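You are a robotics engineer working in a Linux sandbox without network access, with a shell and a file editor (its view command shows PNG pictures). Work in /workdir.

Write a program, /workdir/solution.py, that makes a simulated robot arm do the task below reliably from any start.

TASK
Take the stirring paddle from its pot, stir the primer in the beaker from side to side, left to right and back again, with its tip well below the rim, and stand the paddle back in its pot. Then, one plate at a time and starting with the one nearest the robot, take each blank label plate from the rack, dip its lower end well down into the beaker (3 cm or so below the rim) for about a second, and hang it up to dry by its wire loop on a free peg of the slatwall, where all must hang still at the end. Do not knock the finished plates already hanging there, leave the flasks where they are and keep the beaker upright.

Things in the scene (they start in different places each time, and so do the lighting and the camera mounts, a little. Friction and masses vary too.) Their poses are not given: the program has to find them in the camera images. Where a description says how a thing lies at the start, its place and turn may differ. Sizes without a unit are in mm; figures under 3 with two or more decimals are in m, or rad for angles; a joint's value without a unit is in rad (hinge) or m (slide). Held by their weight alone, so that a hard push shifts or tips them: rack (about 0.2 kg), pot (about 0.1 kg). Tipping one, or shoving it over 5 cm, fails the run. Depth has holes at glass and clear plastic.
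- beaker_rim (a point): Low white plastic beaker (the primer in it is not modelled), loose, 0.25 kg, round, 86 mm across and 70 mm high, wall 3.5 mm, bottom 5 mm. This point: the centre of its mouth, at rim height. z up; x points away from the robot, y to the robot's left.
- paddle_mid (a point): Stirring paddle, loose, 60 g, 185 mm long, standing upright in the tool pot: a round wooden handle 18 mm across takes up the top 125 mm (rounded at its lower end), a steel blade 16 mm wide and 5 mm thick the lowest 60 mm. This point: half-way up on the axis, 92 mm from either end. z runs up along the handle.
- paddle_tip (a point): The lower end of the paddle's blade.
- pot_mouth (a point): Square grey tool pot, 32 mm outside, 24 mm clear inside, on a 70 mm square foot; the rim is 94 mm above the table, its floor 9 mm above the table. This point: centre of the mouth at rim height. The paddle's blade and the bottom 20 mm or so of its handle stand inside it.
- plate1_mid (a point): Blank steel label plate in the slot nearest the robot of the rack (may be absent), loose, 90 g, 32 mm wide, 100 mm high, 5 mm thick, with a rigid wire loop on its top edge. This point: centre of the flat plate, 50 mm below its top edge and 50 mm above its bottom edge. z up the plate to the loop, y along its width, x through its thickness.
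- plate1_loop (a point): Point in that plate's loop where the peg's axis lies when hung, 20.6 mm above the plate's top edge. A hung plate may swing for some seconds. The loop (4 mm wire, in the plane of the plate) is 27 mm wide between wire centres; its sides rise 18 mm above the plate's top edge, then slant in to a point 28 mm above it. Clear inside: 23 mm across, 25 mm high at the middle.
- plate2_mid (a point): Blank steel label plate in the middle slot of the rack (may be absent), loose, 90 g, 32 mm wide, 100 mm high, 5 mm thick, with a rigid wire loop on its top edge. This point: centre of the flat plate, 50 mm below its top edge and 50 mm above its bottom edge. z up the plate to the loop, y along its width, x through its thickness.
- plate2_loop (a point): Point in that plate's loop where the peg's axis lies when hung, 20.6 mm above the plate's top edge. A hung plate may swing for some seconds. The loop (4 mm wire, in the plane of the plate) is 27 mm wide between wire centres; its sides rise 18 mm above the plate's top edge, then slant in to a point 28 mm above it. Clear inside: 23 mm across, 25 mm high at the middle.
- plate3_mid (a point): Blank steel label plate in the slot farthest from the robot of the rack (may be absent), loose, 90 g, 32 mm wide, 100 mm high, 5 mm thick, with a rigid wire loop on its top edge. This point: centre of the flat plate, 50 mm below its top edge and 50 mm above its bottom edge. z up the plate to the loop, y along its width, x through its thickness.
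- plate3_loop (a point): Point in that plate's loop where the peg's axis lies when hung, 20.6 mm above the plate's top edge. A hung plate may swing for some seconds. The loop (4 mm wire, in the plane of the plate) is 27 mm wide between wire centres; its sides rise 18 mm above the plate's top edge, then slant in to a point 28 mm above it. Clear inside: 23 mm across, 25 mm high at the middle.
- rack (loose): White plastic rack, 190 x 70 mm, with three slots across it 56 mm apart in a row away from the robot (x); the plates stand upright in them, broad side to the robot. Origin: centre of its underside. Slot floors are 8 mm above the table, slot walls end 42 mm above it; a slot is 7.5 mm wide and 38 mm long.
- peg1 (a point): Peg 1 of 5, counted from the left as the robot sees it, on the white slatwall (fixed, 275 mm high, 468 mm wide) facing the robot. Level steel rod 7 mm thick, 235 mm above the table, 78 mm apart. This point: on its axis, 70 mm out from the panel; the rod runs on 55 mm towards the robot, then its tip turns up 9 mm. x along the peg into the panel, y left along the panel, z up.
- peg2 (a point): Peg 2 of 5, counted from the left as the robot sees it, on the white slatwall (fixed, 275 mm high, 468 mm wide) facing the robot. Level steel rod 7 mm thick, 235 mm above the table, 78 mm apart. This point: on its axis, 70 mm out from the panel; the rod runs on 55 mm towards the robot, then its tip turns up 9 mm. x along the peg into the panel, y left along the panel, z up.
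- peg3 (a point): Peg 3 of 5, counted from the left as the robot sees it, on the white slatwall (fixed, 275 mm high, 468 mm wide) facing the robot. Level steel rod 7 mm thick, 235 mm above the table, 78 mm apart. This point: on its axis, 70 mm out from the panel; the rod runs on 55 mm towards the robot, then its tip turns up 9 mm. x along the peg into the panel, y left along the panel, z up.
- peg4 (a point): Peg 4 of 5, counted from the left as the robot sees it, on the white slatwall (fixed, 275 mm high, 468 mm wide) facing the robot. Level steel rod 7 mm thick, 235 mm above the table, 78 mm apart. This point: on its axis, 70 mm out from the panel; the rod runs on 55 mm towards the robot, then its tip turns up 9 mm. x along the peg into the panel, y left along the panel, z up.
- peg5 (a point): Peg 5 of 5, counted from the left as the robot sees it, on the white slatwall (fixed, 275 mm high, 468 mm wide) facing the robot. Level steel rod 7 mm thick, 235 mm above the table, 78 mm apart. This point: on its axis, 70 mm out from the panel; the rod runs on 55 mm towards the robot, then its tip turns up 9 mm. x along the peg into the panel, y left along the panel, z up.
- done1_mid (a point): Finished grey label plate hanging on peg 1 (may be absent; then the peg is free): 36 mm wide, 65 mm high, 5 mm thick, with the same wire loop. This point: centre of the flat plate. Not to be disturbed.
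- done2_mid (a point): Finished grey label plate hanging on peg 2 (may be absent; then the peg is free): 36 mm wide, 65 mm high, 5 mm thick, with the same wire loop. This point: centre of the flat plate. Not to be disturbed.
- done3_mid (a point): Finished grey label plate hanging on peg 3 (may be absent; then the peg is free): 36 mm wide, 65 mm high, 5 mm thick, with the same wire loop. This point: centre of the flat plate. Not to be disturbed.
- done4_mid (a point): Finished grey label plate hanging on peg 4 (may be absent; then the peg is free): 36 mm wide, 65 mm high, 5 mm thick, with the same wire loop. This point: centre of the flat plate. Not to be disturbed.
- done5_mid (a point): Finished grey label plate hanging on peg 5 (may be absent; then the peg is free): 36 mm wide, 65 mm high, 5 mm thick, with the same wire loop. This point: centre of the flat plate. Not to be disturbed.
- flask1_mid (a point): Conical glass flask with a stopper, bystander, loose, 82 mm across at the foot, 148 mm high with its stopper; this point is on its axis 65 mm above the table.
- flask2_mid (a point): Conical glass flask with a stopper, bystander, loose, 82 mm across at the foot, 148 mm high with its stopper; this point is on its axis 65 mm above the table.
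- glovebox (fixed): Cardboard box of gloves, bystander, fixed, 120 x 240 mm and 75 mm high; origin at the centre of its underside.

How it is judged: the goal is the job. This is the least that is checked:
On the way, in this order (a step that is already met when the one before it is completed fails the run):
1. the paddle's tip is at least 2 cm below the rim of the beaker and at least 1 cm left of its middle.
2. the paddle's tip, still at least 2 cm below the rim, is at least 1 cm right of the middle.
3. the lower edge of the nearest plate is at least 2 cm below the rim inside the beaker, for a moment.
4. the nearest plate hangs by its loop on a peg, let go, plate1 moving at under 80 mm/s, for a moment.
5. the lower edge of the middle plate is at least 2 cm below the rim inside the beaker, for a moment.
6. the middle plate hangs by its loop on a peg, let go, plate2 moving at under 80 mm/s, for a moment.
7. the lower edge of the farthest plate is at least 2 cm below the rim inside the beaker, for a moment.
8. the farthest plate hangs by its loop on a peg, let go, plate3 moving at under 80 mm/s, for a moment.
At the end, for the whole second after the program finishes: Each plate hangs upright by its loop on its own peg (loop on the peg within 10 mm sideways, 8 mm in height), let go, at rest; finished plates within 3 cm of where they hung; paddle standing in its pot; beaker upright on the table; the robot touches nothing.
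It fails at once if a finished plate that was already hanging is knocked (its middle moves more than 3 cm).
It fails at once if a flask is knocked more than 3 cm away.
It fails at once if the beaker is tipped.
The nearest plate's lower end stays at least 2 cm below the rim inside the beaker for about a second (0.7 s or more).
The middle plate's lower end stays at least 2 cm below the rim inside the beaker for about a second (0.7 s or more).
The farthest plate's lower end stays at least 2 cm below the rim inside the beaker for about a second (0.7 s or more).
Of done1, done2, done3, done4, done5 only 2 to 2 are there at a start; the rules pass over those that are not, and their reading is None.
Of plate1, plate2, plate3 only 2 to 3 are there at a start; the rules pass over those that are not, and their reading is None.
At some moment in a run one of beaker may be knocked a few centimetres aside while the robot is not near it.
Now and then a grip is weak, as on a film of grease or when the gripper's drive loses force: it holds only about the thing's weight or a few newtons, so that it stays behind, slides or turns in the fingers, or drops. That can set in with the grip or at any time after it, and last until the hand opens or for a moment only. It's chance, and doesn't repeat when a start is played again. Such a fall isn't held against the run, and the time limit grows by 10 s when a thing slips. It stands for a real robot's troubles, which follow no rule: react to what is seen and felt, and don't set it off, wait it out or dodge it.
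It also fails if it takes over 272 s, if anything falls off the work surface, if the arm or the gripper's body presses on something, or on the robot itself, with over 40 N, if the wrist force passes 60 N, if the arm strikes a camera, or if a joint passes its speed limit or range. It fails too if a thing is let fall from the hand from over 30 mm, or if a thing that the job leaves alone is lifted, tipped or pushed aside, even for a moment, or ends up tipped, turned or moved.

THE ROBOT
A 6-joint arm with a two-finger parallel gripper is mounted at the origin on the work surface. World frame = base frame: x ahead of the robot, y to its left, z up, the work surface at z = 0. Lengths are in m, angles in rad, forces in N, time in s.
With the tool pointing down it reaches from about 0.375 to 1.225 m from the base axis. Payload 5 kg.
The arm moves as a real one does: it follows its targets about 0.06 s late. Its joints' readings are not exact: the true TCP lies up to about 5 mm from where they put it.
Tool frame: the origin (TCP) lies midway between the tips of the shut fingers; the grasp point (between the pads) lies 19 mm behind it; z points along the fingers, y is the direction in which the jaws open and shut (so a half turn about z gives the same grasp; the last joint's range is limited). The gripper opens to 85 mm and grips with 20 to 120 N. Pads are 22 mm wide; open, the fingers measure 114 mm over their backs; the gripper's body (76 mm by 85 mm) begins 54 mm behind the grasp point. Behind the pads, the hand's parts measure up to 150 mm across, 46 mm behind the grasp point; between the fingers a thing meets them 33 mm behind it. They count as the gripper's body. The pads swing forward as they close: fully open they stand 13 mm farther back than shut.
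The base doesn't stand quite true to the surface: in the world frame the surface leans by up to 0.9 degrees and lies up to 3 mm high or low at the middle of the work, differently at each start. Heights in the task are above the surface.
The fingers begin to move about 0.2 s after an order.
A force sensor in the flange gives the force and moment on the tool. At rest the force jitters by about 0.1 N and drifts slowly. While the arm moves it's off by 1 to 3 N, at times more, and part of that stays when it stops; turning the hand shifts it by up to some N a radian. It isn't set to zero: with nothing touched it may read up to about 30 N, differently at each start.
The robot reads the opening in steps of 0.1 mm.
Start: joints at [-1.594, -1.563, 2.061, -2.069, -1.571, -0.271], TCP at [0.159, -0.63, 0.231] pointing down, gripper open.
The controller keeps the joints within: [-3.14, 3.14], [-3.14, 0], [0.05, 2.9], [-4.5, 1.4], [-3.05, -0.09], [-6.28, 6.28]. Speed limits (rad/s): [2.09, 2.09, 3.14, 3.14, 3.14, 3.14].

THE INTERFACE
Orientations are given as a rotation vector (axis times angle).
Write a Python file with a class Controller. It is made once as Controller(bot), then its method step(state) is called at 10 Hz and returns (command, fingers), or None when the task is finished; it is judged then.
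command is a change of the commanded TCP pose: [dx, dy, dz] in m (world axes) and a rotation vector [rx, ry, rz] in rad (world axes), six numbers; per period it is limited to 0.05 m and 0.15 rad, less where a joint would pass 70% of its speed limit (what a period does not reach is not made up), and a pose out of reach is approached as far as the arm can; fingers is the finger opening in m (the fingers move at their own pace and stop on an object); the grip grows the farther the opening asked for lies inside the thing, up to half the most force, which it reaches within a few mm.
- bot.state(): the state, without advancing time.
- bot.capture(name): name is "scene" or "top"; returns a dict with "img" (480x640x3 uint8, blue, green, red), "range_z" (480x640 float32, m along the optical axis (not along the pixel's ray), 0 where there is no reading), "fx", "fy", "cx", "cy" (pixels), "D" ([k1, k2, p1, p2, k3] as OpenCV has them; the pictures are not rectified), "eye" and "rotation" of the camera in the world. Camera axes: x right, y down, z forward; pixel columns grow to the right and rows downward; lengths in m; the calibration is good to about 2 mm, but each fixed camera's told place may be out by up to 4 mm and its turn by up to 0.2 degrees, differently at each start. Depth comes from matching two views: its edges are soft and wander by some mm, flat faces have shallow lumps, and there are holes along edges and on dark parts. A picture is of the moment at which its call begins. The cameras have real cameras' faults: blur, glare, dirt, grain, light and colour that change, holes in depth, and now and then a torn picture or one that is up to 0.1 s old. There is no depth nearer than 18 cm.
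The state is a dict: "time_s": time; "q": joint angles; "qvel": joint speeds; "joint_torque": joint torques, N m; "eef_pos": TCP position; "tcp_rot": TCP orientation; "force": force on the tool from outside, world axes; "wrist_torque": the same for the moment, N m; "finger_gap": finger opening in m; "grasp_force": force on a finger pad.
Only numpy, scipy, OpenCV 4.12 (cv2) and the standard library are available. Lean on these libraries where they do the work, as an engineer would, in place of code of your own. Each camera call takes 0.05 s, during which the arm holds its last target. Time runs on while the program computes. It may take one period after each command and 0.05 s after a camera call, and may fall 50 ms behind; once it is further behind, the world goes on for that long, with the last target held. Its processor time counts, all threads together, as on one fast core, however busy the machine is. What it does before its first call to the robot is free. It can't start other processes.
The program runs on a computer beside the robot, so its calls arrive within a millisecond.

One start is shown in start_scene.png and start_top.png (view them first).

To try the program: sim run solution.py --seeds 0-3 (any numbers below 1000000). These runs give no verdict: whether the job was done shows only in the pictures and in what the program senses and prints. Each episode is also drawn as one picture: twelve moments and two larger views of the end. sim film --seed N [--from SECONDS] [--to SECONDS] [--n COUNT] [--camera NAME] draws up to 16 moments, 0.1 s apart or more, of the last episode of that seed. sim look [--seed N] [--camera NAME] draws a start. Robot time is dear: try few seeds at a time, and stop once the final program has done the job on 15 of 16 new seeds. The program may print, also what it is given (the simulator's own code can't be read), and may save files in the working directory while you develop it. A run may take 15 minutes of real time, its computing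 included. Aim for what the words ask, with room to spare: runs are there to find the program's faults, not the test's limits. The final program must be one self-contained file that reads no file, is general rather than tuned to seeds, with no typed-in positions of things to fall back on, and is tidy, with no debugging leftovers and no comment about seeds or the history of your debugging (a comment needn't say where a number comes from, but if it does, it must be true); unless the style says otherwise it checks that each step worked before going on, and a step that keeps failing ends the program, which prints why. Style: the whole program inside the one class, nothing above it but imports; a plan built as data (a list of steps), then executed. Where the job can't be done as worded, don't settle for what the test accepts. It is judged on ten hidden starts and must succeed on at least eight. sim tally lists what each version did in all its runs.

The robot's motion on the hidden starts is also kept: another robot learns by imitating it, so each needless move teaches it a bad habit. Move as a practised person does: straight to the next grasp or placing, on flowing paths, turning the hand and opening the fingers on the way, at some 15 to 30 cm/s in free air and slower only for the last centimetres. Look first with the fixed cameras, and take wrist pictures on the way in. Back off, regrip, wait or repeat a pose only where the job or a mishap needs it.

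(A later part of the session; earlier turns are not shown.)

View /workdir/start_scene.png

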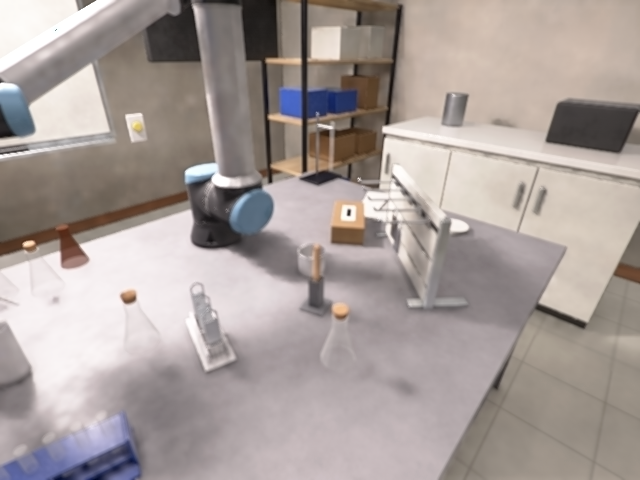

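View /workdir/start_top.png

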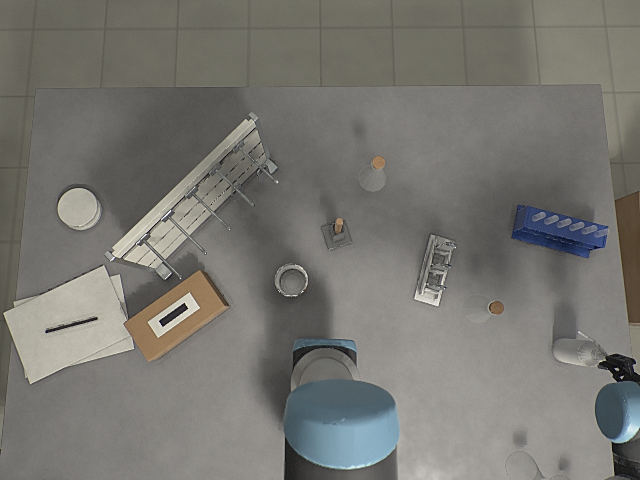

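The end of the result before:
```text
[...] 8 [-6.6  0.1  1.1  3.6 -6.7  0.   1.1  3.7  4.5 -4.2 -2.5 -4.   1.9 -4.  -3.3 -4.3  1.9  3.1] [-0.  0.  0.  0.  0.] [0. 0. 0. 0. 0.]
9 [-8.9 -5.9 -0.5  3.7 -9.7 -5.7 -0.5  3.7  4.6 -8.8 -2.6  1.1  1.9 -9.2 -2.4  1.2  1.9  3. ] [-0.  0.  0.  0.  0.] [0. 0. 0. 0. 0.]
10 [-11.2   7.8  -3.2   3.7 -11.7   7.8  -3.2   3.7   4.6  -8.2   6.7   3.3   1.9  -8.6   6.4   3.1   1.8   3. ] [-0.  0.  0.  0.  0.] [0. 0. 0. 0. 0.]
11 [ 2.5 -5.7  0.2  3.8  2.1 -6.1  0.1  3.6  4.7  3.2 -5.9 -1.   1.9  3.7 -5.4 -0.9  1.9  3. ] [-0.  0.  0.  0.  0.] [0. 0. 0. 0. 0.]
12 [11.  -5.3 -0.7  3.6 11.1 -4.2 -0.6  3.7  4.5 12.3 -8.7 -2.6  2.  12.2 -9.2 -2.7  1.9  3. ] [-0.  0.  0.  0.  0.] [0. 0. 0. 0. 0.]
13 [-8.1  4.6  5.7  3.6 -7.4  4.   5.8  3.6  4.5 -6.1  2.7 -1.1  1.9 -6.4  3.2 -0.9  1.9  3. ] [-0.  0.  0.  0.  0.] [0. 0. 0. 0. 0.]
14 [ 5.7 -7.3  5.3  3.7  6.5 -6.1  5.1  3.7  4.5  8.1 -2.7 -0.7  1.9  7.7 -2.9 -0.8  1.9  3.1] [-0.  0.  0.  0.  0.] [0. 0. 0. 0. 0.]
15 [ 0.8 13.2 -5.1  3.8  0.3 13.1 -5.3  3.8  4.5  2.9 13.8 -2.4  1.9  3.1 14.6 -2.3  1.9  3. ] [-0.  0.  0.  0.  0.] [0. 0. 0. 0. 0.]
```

```bash
cd /workdir; cat > dev/an2.py <<'E'
import pickle,numpy as np,cv2,sys
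sys.path.insert(0,'dev')
from view import cloud
from scipy.spatial.transform import Rotation as R
def avg(cs):
    c=dict(cs[0]); c['img']=np.mean([k['img'] for k in cs],0).astype('f4')
    z=np.array([k['range_z'] for k in cs]); n=(z>0).sum(0); c['range_z']=z.sum(0)/np.maximum(n,1); return c
def ortho(c,z,x0,x1,y0,y1,res):
    X,Y=np.meshgrid(np.arange(x1,x0,-res),np.arange(y1,y0,-res),indexing='ij')
    P=(np.dstack([X,Y,X*0+z])-c['eye'])@R.from_rotvec(c['rotation']).as_matrix()
    return cv2.remap(c['img'],(P[...,0]/P[...,2]*c['fx']+c['cx']).astype('f4'),(P[...,1]/P[...,2]*c['fy']+c['cy']).astype('f4'),cv2.INTER_CUBIC)
if __name__=='__main__':
  A=[];B=[]
  for s in [2,6,8,9,11,14]:
    d=pickle.load(open(f'data/a{s}.pkl','rb')); c=avg(d['top'])
    for L,a in((A,ortho(c,.235,.4,.9,0,.55,.0008)),(B,ortho(c,.04,.4,.85,-.42,.17,.0009))):
        lo,hi=np.percentile(a,[.2,99.9]); L.append(np.clip((a-lo)/(hi-lo)*255,0,255))
  for n,L in(('A',A),('B',B)): cv2.imwrite(f'pics/{n}.png',np.vstack([np.hstack(L[:3]),np.hstack(L[3:])]).astype('u1'))
E
python3 dev/an2.py
```

View /workdir/pics/A.png

View /workdir/pics/B.png

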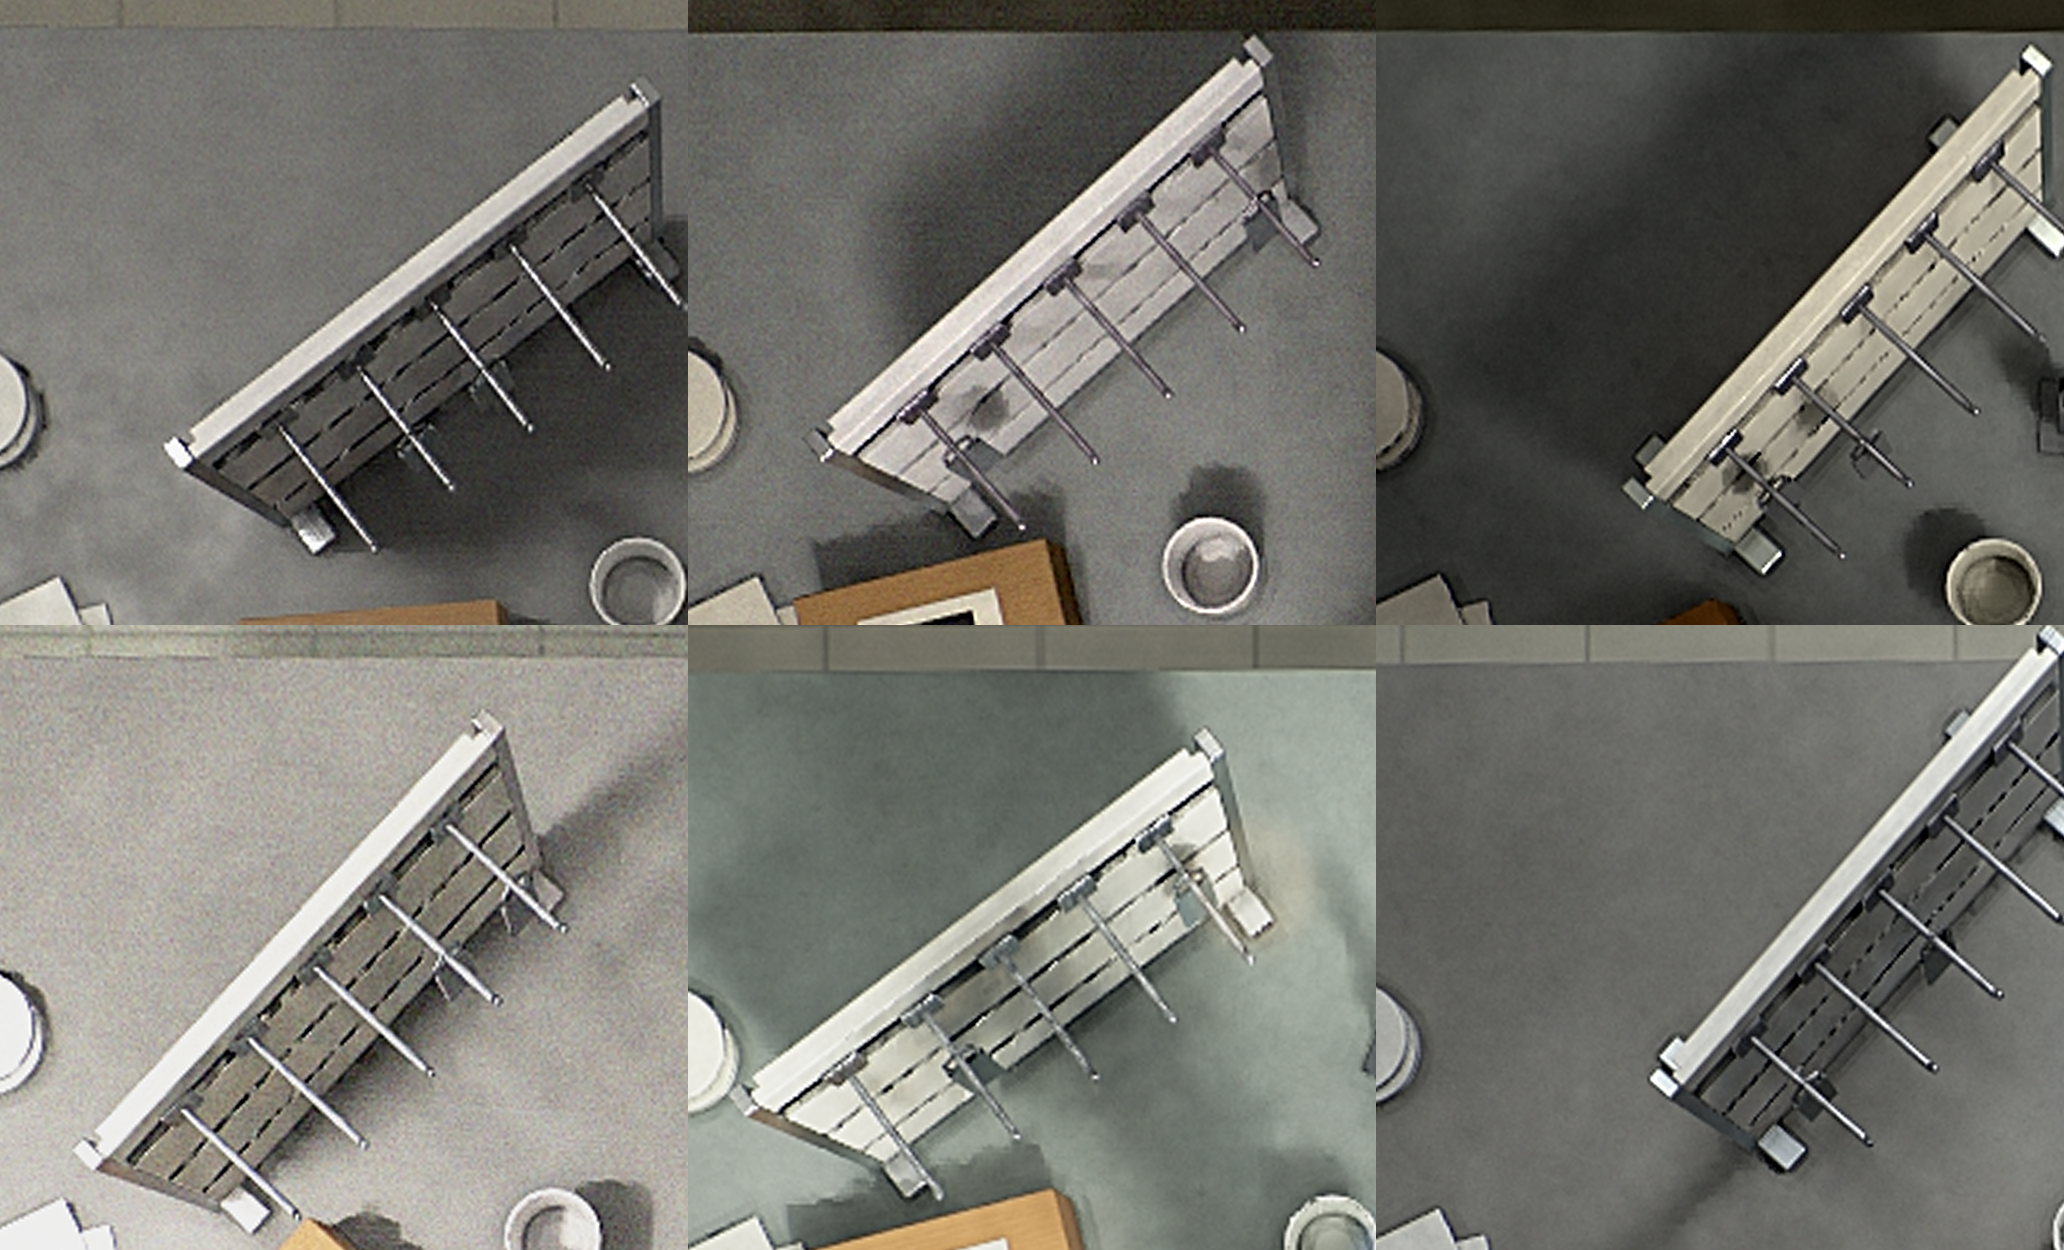

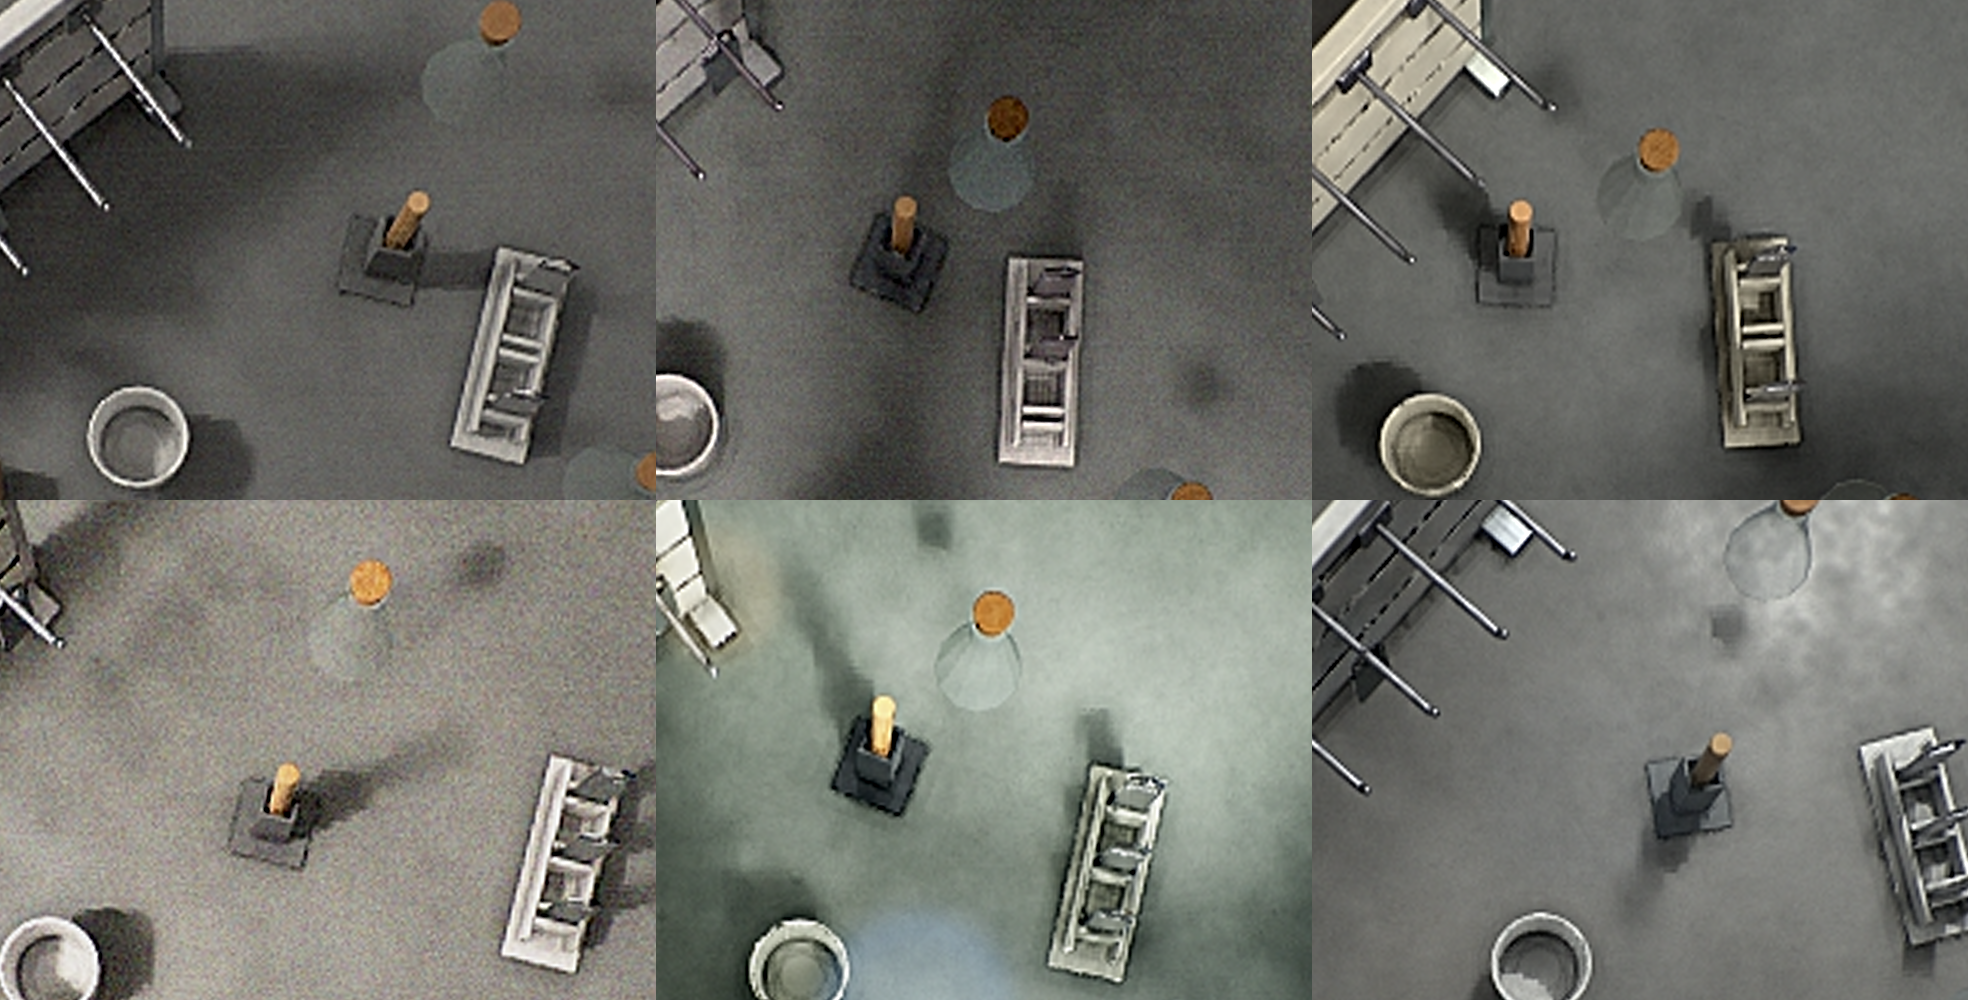

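```bash
cd /workdir; cat > dev/p1.py <<'E'
import cv2
import numpy as np
from scipy import ndimage, optimize
from scipy.spatial.transform import Rotation


class Controller:
    CELL = 0.002
    AREA = (0.28, 1.0, -0.56, 0.62)

    class Mishap(Exception):
        pass

    # ------------------------------------------------------------------ geometry
    @staticmethod
    def frame(x, y, z=0.0, yaw=0.0):
        c, s = np.cos(yaw), np.sin(yaw)
        return np.array([[c, -s, 0, x], [s, c, 0, y], [0, 0, 1, z], [0, 0, 0, 1.0]])

    @staticmethod
    def apply(pose, points):
        return np.asarray(points) @ pose[:3, :3].T + pose[:3, 3]

    @staticmethod
    def grid(xs, ys, zs):
        return np.stack(np.meshgrid(xs, ys, zs, indexing="ij"), -1).reshape(-1, 3)

    # ------------------------------------------------------------------ cameras
    def look(self, name, frames=1):
        shots = [self.bot.capture(name) for _ in range(frames)]
        shot = shots[0]
        count = sum((s["range_z"] > 0).astype(np.float32) for s in shots)
        depth = sum(s["range_z"] for s in shots) / np.maximum(count, 1)
        depth[count < frames / 2] = np.nan
        pose = np.eye(4)
        pose[:3, :3] = Rotation.from_rotvec(shot["rotation"]).as_matrix()
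        pose[:3, 3] = shot["eye"]
        if name not in self.rays:
            K = np.array([[shot["fx"], 0, shot["cx"]], [0, shot["fy"], shot["cy"]], [0, 0, 1]])
            self.lens[name] = K, np.asarray(shot["D"], float)
            pixels = np.mgrid[:depth.shape[0], :depth.shape[1]][::-1].reshape(2, -1).T.astype(np.float32)
            rays = cv2.undistortPoints(pixels[:, None], *self.lens[name]).reshape(*depth.shape, 2)
            self.rays[name] = np.dstack([rays, np.ones_like(depth)])
        return {"name": name, "depth": depth, "pose": self.mount.get(name, pose),
                "img": sum(s["img"].astype(np.float32) for s in shots) / frames}

    def cloud(self, view):
        if "cloud" not in view:
            view["cloud"] = cv2.transform(self.rays[view["name"]] * view["depth"][..., None], view["pose"][:3])
        return view["cloud"]

    def project(self, view, points):
        K, (k1, k2, p1, p2, k3) = self.lens[view["name"]]
        local = (points - view["pose"][:3, 3]) @ view["pose"][:3, :3]
        x, y = local[..., 0] / local[..., 2], local[..., 1] / local[..., 2]
        r2 = x * x + y * y
        radial = 1 + r2 * (k1 + r2 * (k2 + r2 * k3))
        u = K[0, 0] * (x * radial + 2 * p1 * x * y + p2 * (r2 + 2 * x * x)) + K[0, 2]
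        v = K[1, 1] * (y * radial + 2 * p2 * x * y + p1 * (r2 + 2 * y * y)) + K[1, 2]
        return u, v, local[..., 2]

    def behind(self, view, points):
        u, v, z = self.project(view, points)
        return ndimage.map_coordinates(view["depth"], [v, u], order=0, cval=np.nan) - z

    def presence(self, views, points, tolerance=0.015):
        gaps = np.concatenate([self.behind(view, points) for view in views])
        there, through = np.sum(np.abs(gaps) < tolerance), np.sum(gaps > 2 * tolerance)
        return (there - through) / (there + through + 0.1 * len(points))

    def in_area(self, points, low, high):
        x0, x1, y0, y1 = self.AREA
        x, y, z = np.moveaxis(points, -1, 0)
        return (x > x0) & (x < x1) & (y > y0) & (y < y1) & (z > low) & (z < high)

    def level(self, views):
        planes = []
        for view in views:
            points = self.cloud(view)[::3, ::3]
            points = points[self.in_area(points, -0.025, 0.025)]
            A, keep = np.c_[points[:, :2], np.ones(len(points))], np.ones(len(points), bool)
            for _ in range(5):
                plane = np.linalg.lstsq(A[keep], points[keep, 2], rcond=None)[0]
                error = points[:, 2] - A @ plane
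                keep = np.abs(error) < 2.5 * error[keep].std()
            planes.append(plane)
        def table_frame(plane):
            pose = np.eye(4)
            pose[:3, :3] = Rotation.align_vectors([[-plane[0], -plane[1], 1]], [[0, 0, 1]])[0].as_matrix()
            pose[2, 3] = plane[2]
            return pose
        self.table = table_frame(np.mean(planes, 0))
        for view, plane in zip(views, planes):
            view["pose"] = self.mount[view["name"]] = np.linalg.inv(table_frame(plane)) @ view["pose"]
            del view["cloud"]

    def raster(self, points):
        x0, x1, y0, y1 = self.AREA
        shape = round((x1 - x0) / self.CELL), round((y1 - y0) / self.CELL)
        cells = np.minimum(((points[:, :2] - (x0, y0)) / self.CELL).astype(int), np.subtract(shape, 1))
        image = np.zeros(shape, np.float32)
        image[cells[:, 0], cells[:, 1]] = 1
        return image

    def cell_place(self, cell):
        return (np.array(cell) + 0.5) * self.CELL + self.AREA[::2]

    def slab(self, views, low, high):
        return np.vstack([self.cloud(view)[self.in_area(self.cloud(view), low, high)] for view in views])

    @staticmethod
    def outline(corners, closed=True, piece=0.02):
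        corners = np.array(corners, float)
        pieces = []
        for a, b in zip(corners, np.roll(corners, -1, 0) if closed else corners[1:]):
            count = max(1, round(np.linalg.norm(b - a) / piece))
            pieces.append(np.linspace(a, b, 6 * count, endpoint=False).reshape(count, 6, 3) + (b - a) / (12 * count))
        return np.vstack(pieces)

    def rectangle(self, half_x, half_y, z):
        return self.outline([(half_x, half_y, z), (-half_x, half_y, z), (-half_x, -half_y, z), (half_x, -half_y, z)])

    @staticmethod
    def circle(radius, z, pieces=12):
        angle = np.linspace(0, 2 * np.pi, 6 * pieces, endpoint=False)
        return np.c_[radius * np.cos(angle), radius * np.sin(angle), np.full_like(angle, z)].reshape(pieces, 6, 3)

    def fit_edges(self, view, image, pieces, guess, spans):
        """Place (x, y, yaw) at which the model's edges lie best on the picture's edges."""
        image = cv2.GaussianBlur(image, (0, 0), 0.7)
        slopes = [cv2.Sobel(image, cv2.CV_32F, *order, ksize=1) for order in ((1, 0), (0, 1))]

        def strength(places):
            x, y, yaw = (np.atleast_2d(places)[:, i, None, None] for i in range(3))
            px, py, pz = np.moveaxis(pieces, -1, 0)
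            u, v, _ = self.project(view, np.stack(np.broadcast_arrays(
                x + np.cos(yaw) * px - np.sin(yaw) * py, y + np.sin(yaw) * px + np.cos(yaw) * py, pz), -1))
            du, dv = u[..., -1:] - u[..., :1], v[..., -1:] - v[..., :1]
            gu, gv = (ndimage.map_coordinates(s, [v, u], order=1) for s in slopes)
            across = ((gu * dv - gv * du) / np.hypot(du, dv)).mean(-1)
            return np.sqrt(np.abs(across) + 0.02).mean(-1)

        best, spans = np.array(guess, float), np.array(spans, float)
        for count in (9, 5, 5, 5):
            axes = [np.linspace(-s, s, count if s else 1) for s in spans]
            places = best + self.grid(*axes)
            scores = strength(places)
            best = places[np.argmax(scores)]
            spans = spans * 2 / (count - 1)
        self.last_score=scores.max()
        return best

    @staticmethod
    def shade(view):
        return np.log(view["img"].mean(2) + 10)

    @staticmethod
    def woodiness(view):
        blue, green, red = cv2.split(view["img"])
        tint = (red - blue) / (red + blue + 20)
        return tint - np.median(tint[::8, ::8])

    def blobs(self, points, join=0.01):
        size = 2 * round(join / self.CELL / 2) + 1
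        _, labels = cv2.connectedComponents(cv2.dilate(self.raster(points), np.ones((size, size))).astype(np.uint8))
        cells = np.minimum(((points[:, :2] - self.AREA[::2]) / self.CELL).astype(int), np.subtract(labels.shape, 1))
        label = labels[cells[:, 0], cells[:, 1]]
        return sorted((points[label == k] for k in np.unique(label)), key=len, reverse=True)

    def find_wall(self, top):
        for blob in self.blobs(self.slab([top], 0.255, 0.295)):
            centre, size, _ = cv2.minAreaRect(blob[:, :2].astype(np.float32))
            if 0.42 < max(size) < 0.56 and min(size) < 0.07:
                break
        else:
            raise self.Mishap("no slatwall in sight")
        along = cv2.fitLine(blob[:, :2], cv2.DIST_HUBER, 0, 1e-4, 1e-4).ravel()[:2]
        normal = np.array([along[1], -along[0]])
        normal *= np.sign(normal @ centre)
        yaw = np.arctan2(normal[1], normal[0])
        local = self.apply(np.linalg.inv(self.frame(*centre, 0, yaw)), self.slab([top], 0.06, 0.20))
        face = np.median(local[(np.abs(local[:, 0] + 0.01) < 0.03) & (np.abs(local[:, 1]) < 0.2), 0])
        guess = (*(centre + face * normal), yaw)
        rods = np.vstack([self.outline([(-0.115, y + side, 0.235), (-0.02, y + side, 0.235)], False)
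                          for y in 0.078 * np.arange(-2, 3) for side in (-0.0038, 0.0038)])
        x, y, yaw = self.fit_edges(top, self.shade(top), rods, guess, (0.012, 0.012, 0.0))
        return guess,(x,y,yaw),rods
E
cat > dev/t1.py <<'E'
import sys,pickle,time; sys.path.insert(0,'dev')
from p1 import *
class Bot:
    def __init__(s,d): s.d=d; s.i={'top':0,'scene':0}
    def capture(s,n): s.i[n]+=1; return s.d[n][(s.i[n]-1)%len(s.d[n])]
    def state(s): return s.d['state']
def load(seed):
    c=Controller(); c.bot=Bot(pickle.load(open(f'data/a{seed}.pkl','rb'))); c.rays={};c.lens={};c.mount={}
    V=[c.look('top',4),c.look('scene',4)]; c.level(V); return c,V
if __name__=='__main__':
  ims=[];sides=[]
  for s in range(16):
    c,V=load(s); g,w,rods=c.find_wall(V[0]); print(s,np.round(g,4),np.round(w,4))
    if s in(0,2,6,8,11,14):
        o=np.zeros((360,590,3),'u1')
        for k,v in enumerate(V): o[...,k+1]=c.raster(c.slab([v],.02,.3))*255
        ims.append(o[::-1,::-1])
    # side view of pegs from both cameras
    F=c.frame(w[0],w[1],0,w[2])
    row=[]
    for v,yy in((V[1],-.156),):
        X,Z=np.meshgrid(np.arange(-.16,.04,.0005),np.arange(.29,.19,-.0005))
        u,vv,_=c.project(v,c.apply(F,np.dstack([X,X*0+yy,Z])))
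        im=cv2.remap(v['img'],u.astype('f4'),vv.astype('f4'),cv2.INTER_CUBIC)
        for x in(-.125,0): cv2.circle(im,(int((x+.16)/.0005),110),2,(0,0,255),-1)
        sides.append(im)
  cv2.imwrite('pics/A.png',np.vstack([np.hstack(ims[:3]),np.hstack(ims[3:])]))
  cv2.imwrite('pics/B.png',np.clip(np.vstack([np.hstack(sides[i:i+4]) for i in range(0,16,4)]),0,255).astype('u1'))
E
python3 dev/t1.py
```

View /workdir/pics/A.png

View /workdir/pics/B.png

```text
0 [0.6856 0.251  0.6449] [0.6904 0.2533 0.6449]
1 [0.654  0.2586 0.8695] [0.6581 0.2563 0.8695]
2 [0.6588 0.2065 0.6653] [0.655  0.205  0.6653]
3 [0.6473 0.2776 0.7678] [0.6428 0.2719 0.7678]
4 [0.6553 0.2213 0.6581] [0.6628 0.2269 0.6581]
5 [0.6903 0.18   0.6953] [0.6876 0.1788 0.6953]
6 [0.6778 0.2518 0.7315] [0.6875 0.2597 0.7315]
7 [0.6764 0.2208 0.6966] [0.6719 0.2099 0.6966]
8 [0.6572 0.1662 0.8208] [0.6658 0.1779 0.8208]
9 [0.6278 0.2976 0.8316] [0.6241 0.2976 0.8316]
10 [0.6877 0.157  0.6663] [0.6769 0.1495 0.6663]
11 [0.6401 0.3036 0.657 ] [0.63   0.2938 0.657 ]
12 [0.671  0.1846 0.6742] [0.6789 0.1887 0.6742]
13 [0.6893 0.2879 0.6989] [0.6901 0.2864 0.6989]
14 [0.6886 0.1478 0.8444] [0.6931 0.1501 0.8444]
15 [0.6404 0.247  0.6576] [0.6355 0.2414 0.6576]
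```

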